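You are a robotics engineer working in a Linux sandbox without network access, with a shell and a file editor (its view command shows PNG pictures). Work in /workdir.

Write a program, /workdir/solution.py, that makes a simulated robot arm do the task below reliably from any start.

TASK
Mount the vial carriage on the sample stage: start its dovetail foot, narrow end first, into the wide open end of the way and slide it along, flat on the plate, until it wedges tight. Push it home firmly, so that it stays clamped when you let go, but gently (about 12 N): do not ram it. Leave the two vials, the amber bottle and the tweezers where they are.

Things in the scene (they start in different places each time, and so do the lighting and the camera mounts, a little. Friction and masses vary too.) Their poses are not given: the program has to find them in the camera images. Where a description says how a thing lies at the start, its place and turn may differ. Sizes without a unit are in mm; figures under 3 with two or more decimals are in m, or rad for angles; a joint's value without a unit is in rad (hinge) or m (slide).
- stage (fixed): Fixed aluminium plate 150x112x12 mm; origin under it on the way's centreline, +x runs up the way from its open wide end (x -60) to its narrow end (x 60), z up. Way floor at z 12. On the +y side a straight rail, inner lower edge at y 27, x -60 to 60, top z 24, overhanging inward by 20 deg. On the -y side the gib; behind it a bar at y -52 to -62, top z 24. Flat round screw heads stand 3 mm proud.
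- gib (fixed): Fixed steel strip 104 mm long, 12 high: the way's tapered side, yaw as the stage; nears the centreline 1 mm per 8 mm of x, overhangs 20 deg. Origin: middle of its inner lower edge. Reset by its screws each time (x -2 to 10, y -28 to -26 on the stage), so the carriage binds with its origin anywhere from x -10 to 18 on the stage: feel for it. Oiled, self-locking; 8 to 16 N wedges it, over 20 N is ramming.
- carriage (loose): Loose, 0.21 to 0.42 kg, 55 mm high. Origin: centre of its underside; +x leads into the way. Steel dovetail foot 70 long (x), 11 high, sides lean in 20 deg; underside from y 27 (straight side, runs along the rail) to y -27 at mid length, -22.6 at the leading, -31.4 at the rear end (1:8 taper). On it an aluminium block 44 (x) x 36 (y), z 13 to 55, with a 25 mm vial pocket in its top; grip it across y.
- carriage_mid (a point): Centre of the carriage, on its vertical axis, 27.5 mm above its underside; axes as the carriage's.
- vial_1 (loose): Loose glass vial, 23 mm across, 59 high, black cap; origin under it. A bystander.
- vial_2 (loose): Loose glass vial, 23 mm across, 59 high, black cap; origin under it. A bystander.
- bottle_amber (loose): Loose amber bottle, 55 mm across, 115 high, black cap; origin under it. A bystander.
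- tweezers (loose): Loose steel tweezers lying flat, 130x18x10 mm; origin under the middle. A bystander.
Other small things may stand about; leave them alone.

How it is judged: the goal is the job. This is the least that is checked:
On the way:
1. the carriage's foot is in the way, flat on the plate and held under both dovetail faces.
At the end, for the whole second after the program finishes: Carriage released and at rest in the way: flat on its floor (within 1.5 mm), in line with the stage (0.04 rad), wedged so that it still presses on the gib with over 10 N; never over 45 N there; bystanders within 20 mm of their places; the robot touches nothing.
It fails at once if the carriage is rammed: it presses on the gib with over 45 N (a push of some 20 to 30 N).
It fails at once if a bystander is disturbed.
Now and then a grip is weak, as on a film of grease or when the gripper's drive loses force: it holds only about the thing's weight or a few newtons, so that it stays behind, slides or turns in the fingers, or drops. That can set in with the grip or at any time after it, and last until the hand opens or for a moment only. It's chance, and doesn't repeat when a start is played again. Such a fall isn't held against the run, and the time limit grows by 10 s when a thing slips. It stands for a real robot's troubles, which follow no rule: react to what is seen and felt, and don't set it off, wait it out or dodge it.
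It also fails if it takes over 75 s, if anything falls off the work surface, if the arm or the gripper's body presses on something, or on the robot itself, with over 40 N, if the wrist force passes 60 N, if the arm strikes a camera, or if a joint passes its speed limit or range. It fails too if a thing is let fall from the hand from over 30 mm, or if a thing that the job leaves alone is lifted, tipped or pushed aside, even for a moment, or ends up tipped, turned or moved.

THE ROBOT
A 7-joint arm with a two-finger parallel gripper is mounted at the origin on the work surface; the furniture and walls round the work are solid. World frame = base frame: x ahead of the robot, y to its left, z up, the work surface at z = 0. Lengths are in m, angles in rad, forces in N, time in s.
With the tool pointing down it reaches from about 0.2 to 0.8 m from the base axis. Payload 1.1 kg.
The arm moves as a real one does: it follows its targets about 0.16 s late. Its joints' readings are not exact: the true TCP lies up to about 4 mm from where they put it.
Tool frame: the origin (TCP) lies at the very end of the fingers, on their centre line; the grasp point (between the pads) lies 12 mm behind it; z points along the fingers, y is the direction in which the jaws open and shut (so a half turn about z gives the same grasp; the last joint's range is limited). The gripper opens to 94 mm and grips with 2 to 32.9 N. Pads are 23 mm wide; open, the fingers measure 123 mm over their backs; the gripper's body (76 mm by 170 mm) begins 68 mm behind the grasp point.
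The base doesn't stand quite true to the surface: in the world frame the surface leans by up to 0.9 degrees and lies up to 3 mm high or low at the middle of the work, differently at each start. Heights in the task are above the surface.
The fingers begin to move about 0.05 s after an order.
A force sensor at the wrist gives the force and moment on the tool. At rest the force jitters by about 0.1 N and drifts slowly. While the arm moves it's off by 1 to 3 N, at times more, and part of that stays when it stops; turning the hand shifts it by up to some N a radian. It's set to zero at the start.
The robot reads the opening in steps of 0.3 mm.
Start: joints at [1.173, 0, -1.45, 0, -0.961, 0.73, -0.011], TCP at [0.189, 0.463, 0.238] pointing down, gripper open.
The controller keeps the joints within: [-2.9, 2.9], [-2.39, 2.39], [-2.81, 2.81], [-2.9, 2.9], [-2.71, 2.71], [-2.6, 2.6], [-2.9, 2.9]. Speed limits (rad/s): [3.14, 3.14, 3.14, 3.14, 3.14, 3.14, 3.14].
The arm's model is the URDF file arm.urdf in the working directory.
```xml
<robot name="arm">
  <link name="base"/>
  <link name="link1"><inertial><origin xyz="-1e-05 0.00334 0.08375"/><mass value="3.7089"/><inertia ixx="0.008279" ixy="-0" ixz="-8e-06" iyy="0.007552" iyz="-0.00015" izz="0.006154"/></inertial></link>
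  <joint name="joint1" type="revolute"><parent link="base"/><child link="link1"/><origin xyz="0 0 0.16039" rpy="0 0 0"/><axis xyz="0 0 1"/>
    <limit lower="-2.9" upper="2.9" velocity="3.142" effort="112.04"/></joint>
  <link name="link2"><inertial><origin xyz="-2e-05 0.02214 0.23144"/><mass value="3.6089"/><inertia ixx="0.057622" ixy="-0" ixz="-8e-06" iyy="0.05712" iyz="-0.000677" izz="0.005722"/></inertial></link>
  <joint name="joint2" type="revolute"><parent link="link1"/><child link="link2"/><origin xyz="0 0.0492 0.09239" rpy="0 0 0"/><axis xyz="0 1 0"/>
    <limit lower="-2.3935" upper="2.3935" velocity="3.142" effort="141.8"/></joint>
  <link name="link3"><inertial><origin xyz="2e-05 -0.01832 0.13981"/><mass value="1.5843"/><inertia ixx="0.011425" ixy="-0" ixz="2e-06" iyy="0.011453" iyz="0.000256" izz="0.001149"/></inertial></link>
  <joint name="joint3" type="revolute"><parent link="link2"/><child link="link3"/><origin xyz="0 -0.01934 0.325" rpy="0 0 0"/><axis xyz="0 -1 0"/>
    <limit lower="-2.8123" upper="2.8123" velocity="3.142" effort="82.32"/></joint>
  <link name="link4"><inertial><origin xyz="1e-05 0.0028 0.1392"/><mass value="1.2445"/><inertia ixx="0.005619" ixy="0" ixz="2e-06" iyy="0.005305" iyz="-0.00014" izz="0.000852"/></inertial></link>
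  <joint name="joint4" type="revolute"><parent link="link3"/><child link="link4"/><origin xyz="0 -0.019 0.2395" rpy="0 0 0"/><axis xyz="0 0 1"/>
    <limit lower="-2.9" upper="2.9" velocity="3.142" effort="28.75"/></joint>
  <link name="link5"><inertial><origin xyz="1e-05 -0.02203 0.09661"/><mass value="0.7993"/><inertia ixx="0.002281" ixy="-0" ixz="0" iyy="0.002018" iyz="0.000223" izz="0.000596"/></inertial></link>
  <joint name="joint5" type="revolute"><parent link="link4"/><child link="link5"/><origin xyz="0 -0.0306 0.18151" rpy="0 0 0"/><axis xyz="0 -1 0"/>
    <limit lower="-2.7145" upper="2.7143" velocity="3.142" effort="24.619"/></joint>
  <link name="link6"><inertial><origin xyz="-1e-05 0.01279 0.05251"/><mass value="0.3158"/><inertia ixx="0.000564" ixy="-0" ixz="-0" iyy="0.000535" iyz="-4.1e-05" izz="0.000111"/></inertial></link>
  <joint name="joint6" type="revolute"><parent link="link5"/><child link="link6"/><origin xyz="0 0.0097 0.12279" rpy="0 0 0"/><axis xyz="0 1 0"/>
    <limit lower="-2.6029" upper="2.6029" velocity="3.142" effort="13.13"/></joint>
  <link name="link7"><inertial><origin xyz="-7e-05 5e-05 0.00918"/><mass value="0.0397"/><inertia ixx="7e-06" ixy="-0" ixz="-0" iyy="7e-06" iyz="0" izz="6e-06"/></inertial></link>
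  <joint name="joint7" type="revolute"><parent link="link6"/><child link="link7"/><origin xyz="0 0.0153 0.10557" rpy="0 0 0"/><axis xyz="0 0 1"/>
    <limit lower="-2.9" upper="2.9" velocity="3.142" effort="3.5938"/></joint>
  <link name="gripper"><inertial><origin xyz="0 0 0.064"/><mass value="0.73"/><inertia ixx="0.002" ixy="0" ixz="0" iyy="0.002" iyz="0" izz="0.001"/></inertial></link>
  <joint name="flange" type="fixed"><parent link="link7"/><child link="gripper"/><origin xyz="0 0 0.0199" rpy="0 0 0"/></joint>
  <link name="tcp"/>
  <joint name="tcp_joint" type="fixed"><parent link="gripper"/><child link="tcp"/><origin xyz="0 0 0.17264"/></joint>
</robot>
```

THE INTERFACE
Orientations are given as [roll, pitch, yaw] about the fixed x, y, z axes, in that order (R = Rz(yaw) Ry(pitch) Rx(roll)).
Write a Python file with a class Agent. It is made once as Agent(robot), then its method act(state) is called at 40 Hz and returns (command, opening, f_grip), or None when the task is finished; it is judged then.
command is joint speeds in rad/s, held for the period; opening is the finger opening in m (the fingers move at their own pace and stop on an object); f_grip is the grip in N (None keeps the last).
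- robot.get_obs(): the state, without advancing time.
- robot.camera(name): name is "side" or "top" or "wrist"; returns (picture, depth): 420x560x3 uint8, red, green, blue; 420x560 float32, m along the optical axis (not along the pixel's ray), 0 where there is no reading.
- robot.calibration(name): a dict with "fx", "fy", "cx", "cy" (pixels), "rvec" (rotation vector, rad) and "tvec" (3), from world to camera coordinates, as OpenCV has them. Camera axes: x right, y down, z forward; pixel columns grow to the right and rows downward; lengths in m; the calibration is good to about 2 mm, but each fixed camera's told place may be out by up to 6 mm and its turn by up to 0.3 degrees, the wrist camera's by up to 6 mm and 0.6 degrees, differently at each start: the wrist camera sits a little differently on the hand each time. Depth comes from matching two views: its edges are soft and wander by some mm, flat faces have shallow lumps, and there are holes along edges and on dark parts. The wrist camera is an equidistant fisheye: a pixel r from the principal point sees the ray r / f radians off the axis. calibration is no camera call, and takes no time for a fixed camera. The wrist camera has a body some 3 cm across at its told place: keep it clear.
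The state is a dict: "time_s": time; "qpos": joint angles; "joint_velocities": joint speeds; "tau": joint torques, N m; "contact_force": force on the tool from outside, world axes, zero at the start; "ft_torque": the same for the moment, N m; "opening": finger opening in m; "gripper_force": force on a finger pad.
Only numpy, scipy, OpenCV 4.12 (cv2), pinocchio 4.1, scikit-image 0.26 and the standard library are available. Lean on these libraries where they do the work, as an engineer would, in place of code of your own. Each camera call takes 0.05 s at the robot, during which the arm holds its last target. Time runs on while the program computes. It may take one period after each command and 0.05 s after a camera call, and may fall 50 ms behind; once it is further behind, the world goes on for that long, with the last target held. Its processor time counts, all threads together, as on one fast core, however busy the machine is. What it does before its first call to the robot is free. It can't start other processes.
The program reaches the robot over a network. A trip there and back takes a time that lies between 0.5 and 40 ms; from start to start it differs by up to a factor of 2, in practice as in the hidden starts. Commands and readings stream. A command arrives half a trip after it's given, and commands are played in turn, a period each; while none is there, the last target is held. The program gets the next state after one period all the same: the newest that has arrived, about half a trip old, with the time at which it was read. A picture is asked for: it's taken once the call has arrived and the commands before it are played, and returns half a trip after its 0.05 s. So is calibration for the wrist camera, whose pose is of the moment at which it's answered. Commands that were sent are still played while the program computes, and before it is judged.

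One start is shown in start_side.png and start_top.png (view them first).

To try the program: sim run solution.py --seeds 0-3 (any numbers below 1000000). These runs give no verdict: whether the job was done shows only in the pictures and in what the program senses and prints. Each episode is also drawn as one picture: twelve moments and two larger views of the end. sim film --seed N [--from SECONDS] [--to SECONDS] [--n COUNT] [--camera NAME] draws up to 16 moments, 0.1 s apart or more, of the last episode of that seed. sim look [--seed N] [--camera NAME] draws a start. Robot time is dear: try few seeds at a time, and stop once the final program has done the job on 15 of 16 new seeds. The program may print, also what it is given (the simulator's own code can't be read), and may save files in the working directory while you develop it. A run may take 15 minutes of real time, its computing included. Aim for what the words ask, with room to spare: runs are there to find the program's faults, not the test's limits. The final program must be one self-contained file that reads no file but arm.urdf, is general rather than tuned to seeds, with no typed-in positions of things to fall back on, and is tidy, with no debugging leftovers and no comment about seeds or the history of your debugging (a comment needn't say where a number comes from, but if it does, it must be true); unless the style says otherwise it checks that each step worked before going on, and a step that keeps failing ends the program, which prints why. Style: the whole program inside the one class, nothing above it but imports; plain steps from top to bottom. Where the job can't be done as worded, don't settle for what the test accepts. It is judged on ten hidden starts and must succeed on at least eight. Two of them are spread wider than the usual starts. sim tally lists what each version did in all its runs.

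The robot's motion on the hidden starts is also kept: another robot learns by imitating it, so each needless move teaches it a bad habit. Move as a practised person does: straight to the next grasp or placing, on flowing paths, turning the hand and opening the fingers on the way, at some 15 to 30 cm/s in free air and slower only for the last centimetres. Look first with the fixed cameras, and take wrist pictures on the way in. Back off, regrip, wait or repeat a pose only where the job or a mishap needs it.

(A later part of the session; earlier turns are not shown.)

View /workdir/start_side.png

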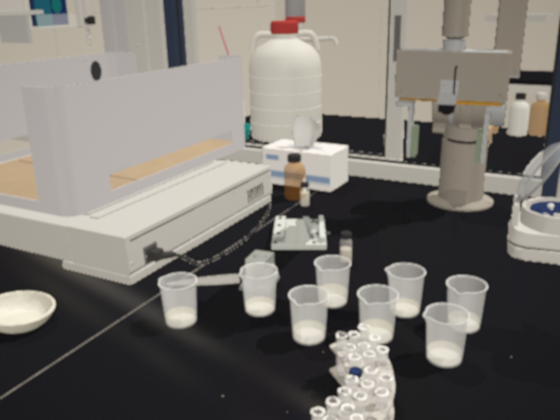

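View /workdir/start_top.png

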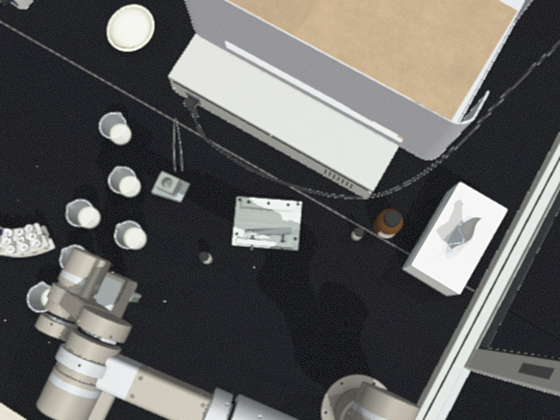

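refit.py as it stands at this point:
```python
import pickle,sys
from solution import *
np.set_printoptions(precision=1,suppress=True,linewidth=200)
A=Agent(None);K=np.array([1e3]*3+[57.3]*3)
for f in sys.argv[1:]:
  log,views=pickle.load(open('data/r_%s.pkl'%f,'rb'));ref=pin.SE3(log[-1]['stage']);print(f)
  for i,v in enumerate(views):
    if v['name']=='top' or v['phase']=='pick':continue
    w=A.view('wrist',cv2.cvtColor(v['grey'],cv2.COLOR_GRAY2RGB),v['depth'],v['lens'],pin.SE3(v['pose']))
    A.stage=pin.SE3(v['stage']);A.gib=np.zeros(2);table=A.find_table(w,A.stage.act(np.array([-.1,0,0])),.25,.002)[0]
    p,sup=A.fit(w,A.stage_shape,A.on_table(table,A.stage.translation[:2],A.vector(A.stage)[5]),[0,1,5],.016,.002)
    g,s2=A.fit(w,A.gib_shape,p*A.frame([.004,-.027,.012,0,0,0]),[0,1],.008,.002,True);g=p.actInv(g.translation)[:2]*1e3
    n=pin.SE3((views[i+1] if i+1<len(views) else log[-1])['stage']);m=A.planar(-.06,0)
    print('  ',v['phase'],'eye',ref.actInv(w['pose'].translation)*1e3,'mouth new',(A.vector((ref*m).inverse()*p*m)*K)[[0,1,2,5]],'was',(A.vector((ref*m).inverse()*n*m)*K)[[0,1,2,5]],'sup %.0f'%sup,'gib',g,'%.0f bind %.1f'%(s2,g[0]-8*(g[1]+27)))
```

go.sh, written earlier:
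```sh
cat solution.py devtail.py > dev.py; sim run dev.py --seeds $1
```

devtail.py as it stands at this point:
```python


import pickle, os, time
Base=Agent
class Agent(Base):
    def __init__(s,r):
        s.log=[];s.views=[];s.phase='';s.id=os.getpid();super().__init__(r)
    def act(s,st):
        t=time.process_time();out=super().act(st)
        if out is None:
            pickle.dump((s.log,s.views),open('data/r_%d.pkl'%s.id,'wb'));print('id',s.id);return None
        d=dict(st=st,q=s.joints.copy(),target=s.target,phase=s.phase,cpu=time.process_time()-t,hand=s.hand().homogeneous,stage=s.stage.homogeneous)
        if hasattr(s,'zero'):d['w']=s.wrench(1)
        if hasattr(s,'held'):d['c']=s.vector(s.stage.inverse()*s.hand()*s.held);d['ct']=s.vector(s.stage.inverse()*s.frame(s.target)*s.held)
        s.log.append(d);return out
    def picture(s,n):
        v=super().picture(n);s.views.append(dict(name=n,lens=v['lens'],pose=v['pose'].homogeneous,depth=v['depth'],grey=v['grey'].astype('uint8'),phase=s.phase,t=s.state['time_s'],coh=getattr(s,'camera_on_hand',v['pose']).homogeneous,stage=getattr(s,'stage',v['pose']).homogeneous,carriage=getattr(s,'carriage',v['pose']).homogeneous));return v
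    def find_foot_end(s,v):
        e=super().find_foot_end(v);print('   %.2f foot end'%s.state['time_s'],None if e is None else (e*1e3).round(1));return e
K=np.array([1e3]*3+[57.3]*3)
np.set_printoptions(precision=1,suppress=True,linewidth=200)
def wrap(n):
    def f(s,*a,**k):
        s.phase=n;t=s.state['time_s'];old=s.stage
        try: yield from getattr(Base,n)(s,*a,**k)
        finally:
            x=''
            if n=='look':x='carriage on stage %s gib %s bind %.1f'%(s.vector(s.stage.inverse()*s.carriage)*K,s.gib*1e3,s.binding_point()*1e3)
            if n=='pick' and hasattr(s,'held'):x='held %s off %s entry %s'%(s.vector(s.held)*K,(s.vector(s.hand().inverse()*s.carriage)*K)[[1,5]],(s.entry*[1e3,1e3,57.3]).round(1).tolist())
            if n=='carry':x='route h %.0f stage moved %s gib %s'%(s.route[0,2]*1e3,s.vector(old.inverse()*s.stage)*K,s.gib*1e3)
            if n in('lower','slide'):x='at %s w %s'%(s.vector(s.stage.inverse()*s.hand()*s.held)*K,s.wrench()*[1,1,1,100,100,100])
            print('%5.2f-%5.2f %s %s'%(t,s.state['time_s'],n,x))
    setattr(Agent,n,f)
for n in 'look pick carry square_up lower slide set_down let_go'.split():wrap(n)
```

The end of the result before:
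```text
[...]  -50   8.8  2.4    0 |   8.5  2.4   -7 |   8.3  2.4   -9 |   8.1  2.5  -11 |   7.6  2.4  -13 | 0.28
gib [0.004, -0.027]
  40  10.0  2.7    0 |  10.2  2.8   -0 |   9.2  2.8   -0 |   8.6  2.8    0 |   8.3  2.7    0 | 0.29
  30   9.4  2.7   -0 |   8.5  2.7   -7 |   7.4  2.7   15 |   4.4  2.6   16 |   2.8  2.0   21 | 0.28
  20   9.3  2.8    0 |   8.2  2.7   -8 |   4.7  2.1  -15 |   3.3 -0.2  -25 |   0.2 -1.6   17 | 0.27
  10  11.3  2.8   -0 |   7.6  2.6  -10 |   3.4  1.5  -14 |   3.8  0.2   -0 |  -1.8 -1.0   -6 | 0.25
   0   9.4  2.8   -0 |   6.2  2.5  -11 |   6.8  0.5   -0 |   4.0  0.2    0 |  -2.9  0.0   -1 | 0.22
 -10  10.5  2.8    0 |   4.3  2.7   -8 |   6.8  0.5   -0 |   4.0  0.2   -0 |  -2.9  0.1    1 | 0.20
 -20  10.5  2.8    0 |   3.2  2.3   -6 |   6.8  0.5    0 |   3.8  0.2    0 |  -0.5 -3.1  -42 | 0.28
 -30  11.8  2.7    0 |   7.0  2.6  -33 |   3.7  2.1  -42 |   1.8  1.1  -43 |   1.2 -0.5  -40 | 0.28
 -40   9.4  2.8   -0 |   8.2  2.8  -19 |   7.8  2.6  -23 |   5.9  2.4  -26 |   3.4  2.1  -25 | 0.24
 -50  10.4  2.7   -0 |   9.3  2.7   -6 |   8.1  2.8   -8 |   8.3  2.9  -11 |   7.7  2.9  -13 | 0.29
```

```bash
cd /workdir; cat >> devtail.py <<'E'
def run(s):
    first=s.robot.camera('wrist')[0],s.robot.camera('top')[0];home=s.vector(s.hand())
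    yield from Base.run(s)
    print('   done at %.2f'%s.state['time_s']);s.phase='home'
    yield from s.move(s.waypoint+[0,0,.06,0,0,0],.3);yield from s.move(home,.3);s.opening=.094;yield from s.finish();yield from s.wait_until(lambda:False,.5)
    pickle.dump((first,(s.robot.camera('wrist')[0],s.robot.camera('top')[0])),open('data/d_%d.pkl'%s.id,'wb'))
Agent.run=run
E
sed -i "s/(s.entry\*\[1e3,1e3,57.3\]).round(1).tolist())/str((s.entry[0]*[1e3,1e3,57.3]).round(1))+' gaps %.1f %.1f'%(s.gap_to_stage*1e3,s.gap_to_things*1e3))/" devtail.py
cat > diff.py <<'E'
import pickle,sys,numpy as np,cv2
ims=[]
for f in sys.argv[1:]:
    (w0,t0),(w1,t1)=pickle.load(open('data/d_%s.pkl'%f,'rb'));g=lambda a:cv2.cvtColor(a,cv2.COLOR_RGB2GRAY)
    mix=lambda a,b:(np.dstack([g(b),g(b),g(a)])/255.)**.6*255
    o=np.hstack([cv2.resize(mix(t0,t1)[100:320,120:420],(464,340)),mix(w0,w1)[20:360,390:]]).astype('uint8');cv2.putText(o,f,(5,15),0,.5,(0,255,0));ims.append(o)
ims+=[ims[0]*0]*(-len(ims)%3)
cv2.imwrite('b.png',np.vstack([np.hstack(ims[i:i+3]) for i in range(0,len(ims),3)]))
E
sh go.sh 0,5-9 | tee out.txt | grep -v "foot end\|let_go\|drawn"; python diff.py $(grep " id " out.txt | awk '{print $2}')
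```

View /workdir/b.png

```text
seed 0: ran (16.09 s, 0.52 s of it while the program computed)
  peaks (forces smoothed over 0.04 s; joint_speed as a share of its limit): {'wrist_N': 12.47, 'joint_speed': 0.63}
  printed:
     0.00- 2.06 look carriage on stage [-158.    87.    -0.2   -0.    -0.   145.4] gib [  8.3 -27. ] bind 8.4
     2.06- 4.10 pick held [ -0.9   0.  -25.1   0.    0.1   0. ] off [0.3 0. ] entry [-70.2  -4.9  -0. ] gaps 0.5 5.1
     4.10- 6.36 carry route h 36 stage moved [ 2.5 -0.7  0.4  0.2 -0.1 -0.2] gib [  7.9 -26.2]
     6.36- 7.63 lower at [-70.2  -5.2  18.7  -0.   -0.    0. ] w [-0.4  0.  -0.1 -0.9 -6.4  0.3]
     7.63-10.98 slide at [ 2.2 -0.  12.4  0.3  0.4 -0. ] w [-12.7  -0.6   2.8 -45.5 -61.   -3.9]
    11.48-12.13 look carriage on stage [-0.1 -0.2 11.4  0.   0.  -1.5] gib [  7.9 -26.2] bind 1.7
    The carriage is wedged in the way.
       done at 12.13
    id 1985
seed 5: ran (15.13 s, 0.16 s of it while the program computed)
  peaks (forces smoothed over 0.04 s; joint_speed as a share of its limit): {'wrist_N': 13.09, 'joint_speed': 0.5}
  printed:
     0.00- 1.95 look carriage on stage [-130.4   26.3   -0.2    0.     0.    80.9] gib [ -0.8 -27.5] bind 3.4
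     1.95- 3.45 pick held [ -0.7   0.  -25.    0.    0.1   0. ] off [-1. -0.] entry [-99.  -6.   0.] gaps 3.0 1000.0
     3.45- 5.25 carry route h 36 stage moved [ 1.8 -1.2 -0.1 -0.   0.  -0. ] gib [ -1.  -27.2]
     5.25- 5.92 lower at [-98.6  -6.3  22.   -0.1   0.   -0.1] w [ 0.8 -0.5 -0.   8.7 14.6  0.2]
     5.92-10.03 slide at [ 0.6 -0.2 12.5  0.2  0.4 -0.2] w [-12.4   0.1   3.1 -15.7 -47.8  -1.2]
    10.53-11.26 look carriage on stage [ 0.5 -0.5 11.9  0.   0.  -1. ] gib [ -1.  -27.2] bind 0.4
    The carriage is wedged in the way.
       done at 11.26
    id 1986
seed 6: ran (15.17 s, 0.19 s of it while the program computed)
  peaks (forces smoothed over 0.04 s; joint_speed as a share of its limit): {'wrist_N': 12.75, 'joint_speed': 0.48}
  printed:
     0.00- 1.83 look carriage on stage [-179.   -27.4    0.1    0.    -0.    99.2] gib [  9.2 -27.4] bind 12.4
     1.83- 3.36 pick held [ -1.2   0.  -25.    0.    0.1   0. ] off [-0.2  0.1] entry [-99.  -6.   0.] gaps 3.0 1000.0
     3.36- 5.48 carry route h 36 stage moved [ 2.  -0.1  0.3  0.2  0.  -0. ] gib [ 10.  -27.1]
     5.48- 6.16 lower at [-99.1  -6.6  21.9  -0.   -0.   -0. ] w [ 0.2 -0.   0.2  0.2  2.8  0.2]
     6.16-10.18 slide at [ 8.4 -0.5 12.6  0.   0.1 -0. ] w [-12.7  -1.5   4.1  14.  -23.3 -26.7]
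    10.66-11.32 look carriage on stage [ 7.4 -0.8 11.7  0.   0.  -0.7] gib [ 10.  -27.1] bind 10.9
    The carriage is wedged in the way.
       done at 11.32
    id 1988
seed 7: ran (14.83 s, 0.18 s of it while the program computed)
  peaks (forces smoothed over 0.04 s; joint_speed as a share of its limit): {'wrist_N': 12.15, 'joint_speed': 0.62}
  printed:
     0.00- 1.70 look carriage on stage [-175.8  -13.9   -0.1    0.     0.   -12.8] gib [  2.9 -27. ] bind 2.7
     1.70- 4.20 pick held [  1.    0.  -25.    0.   -0.1   0. ] off [-0.2  0. ] entry [-99.  -6.   0.] gaps 3.0 1000.0
     4.20- 5.67 carry route h 36 stage moved [ 2.1 -0.  -0.4  0.   0.1 -0.2] gib [  2.1 -26.8]
     5.67- 6.35 lower at [-98.1  -5.6  22.    0.1  -0.1   0. ] w [-0.1 -0.1  0.4  0.5  2.3  0.2]
     6.35- 9.80 slide at [-6.4 -0.7 13.   0.1  0.5 -0.1] w [-12.5  -0.8   3.  -13.9 -71.7  -3.5]
    10.28-10.93 look carriage on stage [-5.2 -0.2 11.5  0.   0.  -0.4] gib [  2.1 -26.8] bind 0.8
    The carriage is wedged in the way.
       done at 10.93
    id 1993
seed 8: ran (14.43 s, 0.41 s of it while the program computed)
  peaks (forces smoothed over 0.04 s; joint_speed as a share of its limit): {'wrist_N': 13.06, 'joint_speed': 0.47}
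  printed:
     0.00- 2.01 look carriage on stage [-169.7   69.9    0.1    0.     0.    14.2] gib [ 10.  -27.3] bind 12.0
     2.01- 3.58 pick held [  0.6   0.  -25.    0.   -0.    0. ] off [-1. -0.] entry [-86.9  -7.7  -0. ] gaps 3.0 10.0
     3.58- 5.47 carry route h 36 stage moved [ 0.7 -0.2  0.6  0.  -0.1  0. ] gib [  8.5 -28. ]
     5.47- 6.15 lower at [-87.4  -8.3  21.8  -0.1   0.1  -0.1] w [ 0.2  0.6  0.3 -6.   3.6 -0.4]
     6.15- 9.57 slide at [10.6 -0.6 12.5 -0.   0.1  0.2] w [-12.8  -2.5   6.4  18.8 -38.8   0.6]
    10.05-10.71 look carriage on stage [ 9.6 -0.4 12.1  0.   0.  -0.8] gib [  8.5 -28. ] bind 16.4
    The carriage is wedged in the way.
       done at 10.71
    id 2017
seed 9: ran (15.07 s, 0.14 s of it while the program computed)
  peaks (forces smoothed over 0.04 s; joint_speed as a share of its limit): {'wrist_N': 12.46, 'joint_speed': 0.62}
  printed:
     0.00- 1.78 look carriage on stage [-131.4    6.7   -0.4   -0.    -0.    80.1] gib [  6. -28.] bind 14.0
     1.78- 3.26 pick held [ -0.5   0.  -25.    0.    0.1   0. ] off [-0.9 -0. ] entry [-99.  -6.   0.] gaps 3.0 1000.0
     3.26- 4.78 carry route h 36 stage moved [ 1.1 -1.7  0.2 -0.  -0.   0. ] gib [  6.5 -27. ]
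     4.78- 5.46 lower at [-98.2  -5.6  22.1  -0.    0.   -0.1] w [-0.4  0.3 -0.1 -5.2 -6.7  1.9]
     5.46-10.03 slide at [10.6  0.7 12.1  0.1  0.2  0.3] w [-12.8  -0.3   1.    4.7 -39.9  -3.2]
    10.53-11.19 look carriage on stage [ 9.4 -0.3 11.7 -0.  -0.   0.5] gib [  6.5 -27. ] bind 6.2
    The carriage is wedged in the way.
       done at 11.19
    id 2020
6 run
```

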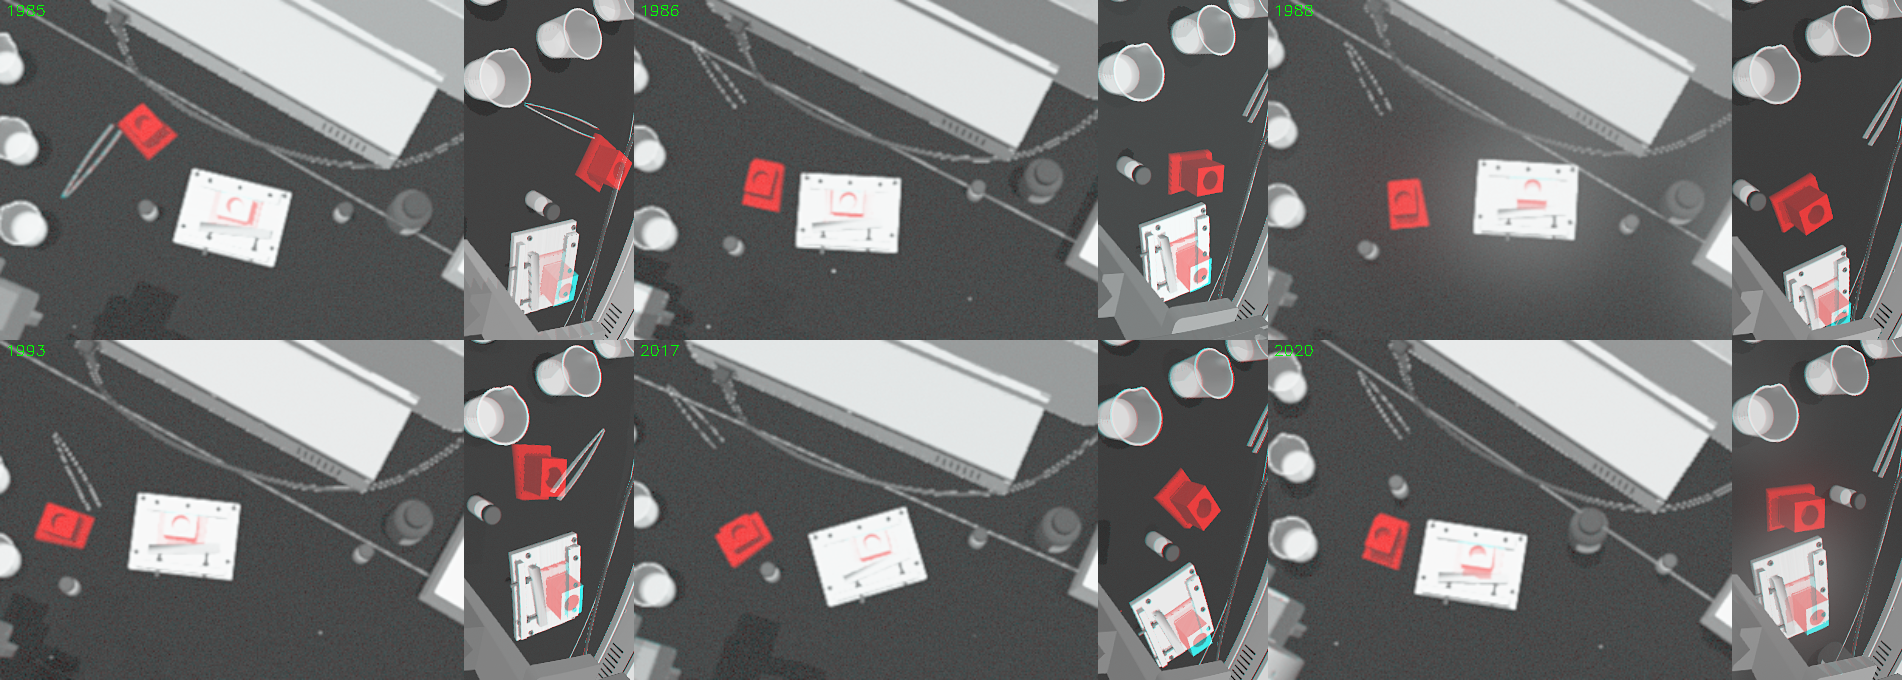

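```bash
cd /workdir; python refit.py 1985 1986 1988 1993 2017 2020 | cut -c1-95; python - <<'E'
import pickle,cv2,numpy as np
(w0,t0),(w1,t1)=pickle.load(open('data/d_1985.pkl','rb'));g=lambda a:cv2.cvtColor(a,cv2.COLOR_RGB2GRAY)
mix=lambda a,b:(np.dstack([g(b),g(b),g(a)])/255.)**.6*255
log,v=pickle.load(open('data/r_1985.pkl','rb'))
a=cv2.resize(mix(w0,w1)[90:230,400:560].astype('uint8'),None,fx=5,fy=5,interpolation=cv2.INTER_CUBIC)
b=cv2.resize(cv2.cvtColor(v[2]['grey'][160:300,40:330],cv2.COLOR_GRAY2BGR),None,fx=4,fy=5,interpolation=cv2.INTER_CUBIC)
cv2.imwrite('b.png',np.hstack([a,b]))
np.set_printoptions(precision=1,suppress=True,linewidth=200)
H0=None
for d in log:
    t=d['st']['time_s']
    if 3.3<t<5:
        if H0 is None: H0=np.linalg.inv([x for x in log if x['phase']=='carry'][0]['hand'])
        T=H0@d['hand'];print('%.2f'%t,d['phase'],T[:3,3]*1e3,'%.2f'%np.degrees(T[1,0]),d['st']['contact_force'],'%.1f'%(d['st']['opening']*1e3))
E
```

View /workdir/b.png

```text
1985
   look eye [-204.1  -33.1  276.1] mouth new [-3.1 -0.1 -0.7  0.2] was [-3.1 -0.1 -0.7  0.2] su
   carry eye [  8.9   0.2 214.6] mouth new [-0.6 -0.5 -0.4  0. ] was [-0.6 -0.5 -0.4  0. ] sup 
   look eye [ 67.7  -7.1 266.3] mouth new [ 0.  0. -0.  0.] was [ 0.  0. -0.  0.] sup 165 gib [
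1986
   look eye [-163.8   42.9  273.8] mouth new [-1.2  1.  -0.7  0. ] was [-1.2  1.  -0.7  0. ] su
   carry eye [-25.1  -2.  218.6] mouth new [ 0.6 -0.2 -0.8  0. ] was [ 0.6 -0.2 -0.8  0. ] sup 
   look eye [ 36.5  -6.9 272.5] mouth new [-0.  0. -0.  0.] was [-0.  0. -0.  0.] sup 160 gib [
1988
   look eye [-228.2  -10.4  279.3] mouth new [-2.7 -0.  -0.7 -0. ] was [-2.7 -0.  -0.7 -0. ] su
   carry eye [-23.6  -7.9 211.1] mouth new [-0.7 -0.1 -0.4 -0. ] was [-0.7 -0.1 -0.4 -0. ] sup 
   look eye [ 69.3  -4.5 263.3] mouth new [ 0. -0. -0.  0.] was [ 0. -0. -0.  0.] sup 155 gib [
1993
   look eye [-200.3  -58.8  281.4] mouth new [-2.5 -0.  -0.3  0.3] was [-2.5 -0.  -0.3  0.3] su
   carry eye [-25.9 -12.4 215.3] mouth new [-0.4  0.2 -0.6  0. ] was [-0.4  0.2 -0.6  0. ] sup 
   look eye [ 53.8  -7.3 267.2] mouth new [ 0. -0. -0.  0.] was [ 0. -0. -0.  0.] sup 167 gib [
2017
   look eye [-131.2   51.8  275.8] mouth new [-1.8  0.1 -0.4 -0. ] was [-1.8  0.1 -0.4 -0. ] su
   carry eye [ -5.8 -12.4 214.2] mouth new [-1.2 -0.1  0.1  0. ] was [-1.2 -0.1  0.1  0. ] sup 
   look eye [ 71.5  -3.  266.8] mouth new [ 0. -0.  0.  0.] was [ 0. -0.  0.  0.] sup 159 gib [
2020
   look eye [-143.    38.1  282.2] mouth new [-0.6  1.2 -1.3 -0.3] was [-0.6  1.2 -1.3 -0.3] su
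   carry eye [-112.2   86.8  204. ] mouth new [-0.2  0.4 -1.3 -0.2] was [-0.6  1.2 -1.3 -0.3] s
   carry eye [-20.3  -0.8 213.3] mouth new [ 0.5 -0.5 -1.1 -0.3] was [ 0.5 -0.5 -1.1 -0.3] sup 
   look eye [ 74.5  -4.9 264.2] mouth new [-0. -0.  0.  0.] was [-0. -0.  0.  0.] sup 169 gib [
3.31 pick [-0.8  0.  42. ] -0.06 [ 2.6 -1.2 -0.3] 59.9
3.33 pick [ 0.2 -0.1 40.6] -0.03 [ 2.8 -1.   0.2] 59.9
3.36 pick [ 0.9 -0.2 38.9] -0.01 [ 2.3 -1.3  0.1] 59.9
3.38 pick [ 1.3 -0.2 37.1] 0.01 [ 2.6 -1.   0.1] 59.9
3.41 pick [ 1.4 -0.2 35.1] 0.02 [ 1.9 -1.1  0.3] 59.9
3.43 pick [ 1.3 -0.2 32.9] 0.02 [ 2.3 -0.9  0.4] 59.9
3.46 pick [ 1.1 -0.1 30.6] 0.03 [ 2.3 -0.6  0.6] 59.9
3.48 pick [ 0.9 -0.1 28.3] 0.03 [ 2.3 -0.5  0.2] 59.9
3.51 pick [ 0.7 -0.  26.1] 0.03 [ 2.7 -0.6 -0.4] 59.9
3.53 pick [ 0.5 -0.  23.8] 0.03 [ 2.7 -0.6 -0.5] 59.9
3.56 pick [ 0.4  0.  21.6] 0.03 [ 2.5 -1.5 -0.1] 59.9
3.58 pick [ 0.2  0.  19.4] 0.03 [ 2.4 -1.2  0.1] 59.9
3.61 pick [ 0.2  0.  17.3] 0.03 [ 2.2 -0.9 -0.9] 59.9
3.63 pick [ 0.1  0.  15.2] 0.02 [ 2.1 -1.3 -0.8] 59.9
3.66 pick [ 0.   0.  13.1] 0.02 [ 2.3 -1.3 -0.4] 59.9
3.68 pick [-0.1  0.  11.1] 0.02 [ 2.5 -0.8  0.1] 59.9
3.71 pick [-0.1  0.   9.2] 0.02 [ 2.4 -1.3 -0.2] 59.9
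3.73 pick [-0.2  0.1  7.4] 0.02 [ 2.5 -0.9 -0.4] 59.9
3.76 pick [-0.3  0.1  5.8] 0.02 [ 2.5 -1.  -0.1] 59.9
3.78 pick [-0.4  0.1  4.4] 0.01 [ 2.4 -1.5  0. ] 59.9
3.81 pick [-0.5  0.1  3.1] 0.01 [ 2.4 -1.3 -0.6] 59.9
3.83 pick [-0.6  0.1  2.1] 0.01 [ 2.5 -1.3  0. ] 59.9
3.86 pick [-0.6  0.1  1.3] 0.01 [ 2.3 -1.2  0. ] 59.9
3.88 pick [-0.6  0.1  0.7] 0.01 [ 2.5 -1.2 -0.1] 59.9
3.91 pick [-0.6  0.1  0.3] 0.01 [ 2.6 -0.9 -0.3] 59.9
4.05 pick [-0.1 -0.  -0. ] 0.01 [ 2.3 -0.9 -0.1] 44.4
4.08 pick [-0.1 -0.  -0. ] 0.01 [ 2.2 -0.8  0.2] 39.6
4.10 carry [ 0.  0. -0.] 0.00 [ 0.3  1.9 -0.5] 35.8
4.18 carry [ 0.   0.1 -0. ] 0.00 [ 2.4 -1.   0.6] 35.8
4.21 carry [ 0.   0.1 -0. ] 0.01 [ 2.4 -1.1  0.7] 35.8
4.23 carry [ 0.   0.1 -0. ] 0.00 [ 2.6 -1.1  0.7] 35.8
4.26 carry [ 0.   0.1 -0. ] 0.00 [ 2.7 -1.1  0.7] 35.8
4.28 carry [ 0.   0.1 -0. ] 0.00 [ 2.5 -1.   0.5] 35.8
4.31 carry [ 0.   0.1 -0. ] 0.00 [ 2.6 -1.1  0.5] 35.8
4.33 carry [ 0.   0.1 -0. ] 0.01 [ 2.4 -1.   0.8] 35.8
4.36 carry [ 0.   0.1 -0. ] 0.00 [ 2.6 -0.9  0.7] 35.8
4.38 carry [ 0.   0.1 -0. ] 0.00 [ 2.6 -1.2  0.7] 35.8
4.41 carry [ 0.   0.1 -0. ] 0.00 [ 2.7 -0.9  0.9] 35.8
4.43 carry [0.  0.1 0. ] 0.00 [ 2.9 -0.6 -0.7] 35.8
4.46 carry [-0.4  0.2  0.1] 0.00 [ 3.2 -0.6 -2.5] 35.8
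4.48 carry [-1.3  0.3  0.5] 0.01 [ 2.6 -0.6 -2.5] 35.8
4.51 carry [-2.2  0.5  1.3] 0.01 [ 2.3 -1.3 -3.1] 35.8
4.53 carry [-2.9  0.7  2.5] 0.01 [ 2.1 -0.9 -3.1] 35.8
4.56 carry [-3.2  0.8  4.3] 0.01 [ 2.4 -0.6 -3.3] 35.8
4.58 carry [-3.1  0.8  6.5] 0.01 [ 2.4 -1.2 -2.9] 35.8
4.61 carry [-2.7  0.7  9.1] 0.02 [ 2.1 -0.8 -2.6] 35.8
4.63 carry [-2.2  0.7 11.9] 0.02 [ 2.6 -0.7 -2.6] 35.8
4.66 carry [-1.7  0.6 14.9] 0.02 [ 2.6 -1.3 -2.4] 35.8
4.68 carry [-1.2  0.6 17.9] 0.03 [ 2.1 -1.8 -1.6] 35.8
4.71 carry [-0.8  0.5 20.8] 0.03 [ 2.5 -1.2 -1.5] 35.8
4.73 carry [-0.5  0.5 23.6] 0.03 [ 3.2 -1.1 -1.2] 35.8
4.76 carry [-0.7  0.6 25.8] 0.03 [ 2.8 -0.7 -1.7] 35.8
4.78 carry [-1.3  0.4 27.7] -0.14 [ 1.8 -0.9 -2.8] 35.8
4.81 carry [-1.9 -0.  29.7] -0.43 [ 1.6 -1.2 -2.4] 35.8
4.83 carry [-2.2 -0.9 31.8] -0.87 [ 2.6 -0.5 -2.2] 35.8
4.86 carry [-2.8 -2.  33.6] -1.47 [ 3.1 -0.8 -1.8] 35.8
4.88 carry [-4.  -3.2 35.1] -2.24 [ 3.5 -0.7 -1.3] 35.8
4.91 carry [-5.8 -4.4 36.1] -3.22 [ 3.6 -1.  -1.5] 35.8
4.93 carry [-7.9 -5.6 36.8] -4.40 [ 3.6 -0.2 -1.6] 35.8
4.96 carry [-10.1  -6.8  37.2] -5.78 [ 3.2 -1.2 -1.6] 35.8
4.98 carry [-12.6  -7.9  37.4] -7.35 [ 4.1 -1.5 -1.5] 35.8
```

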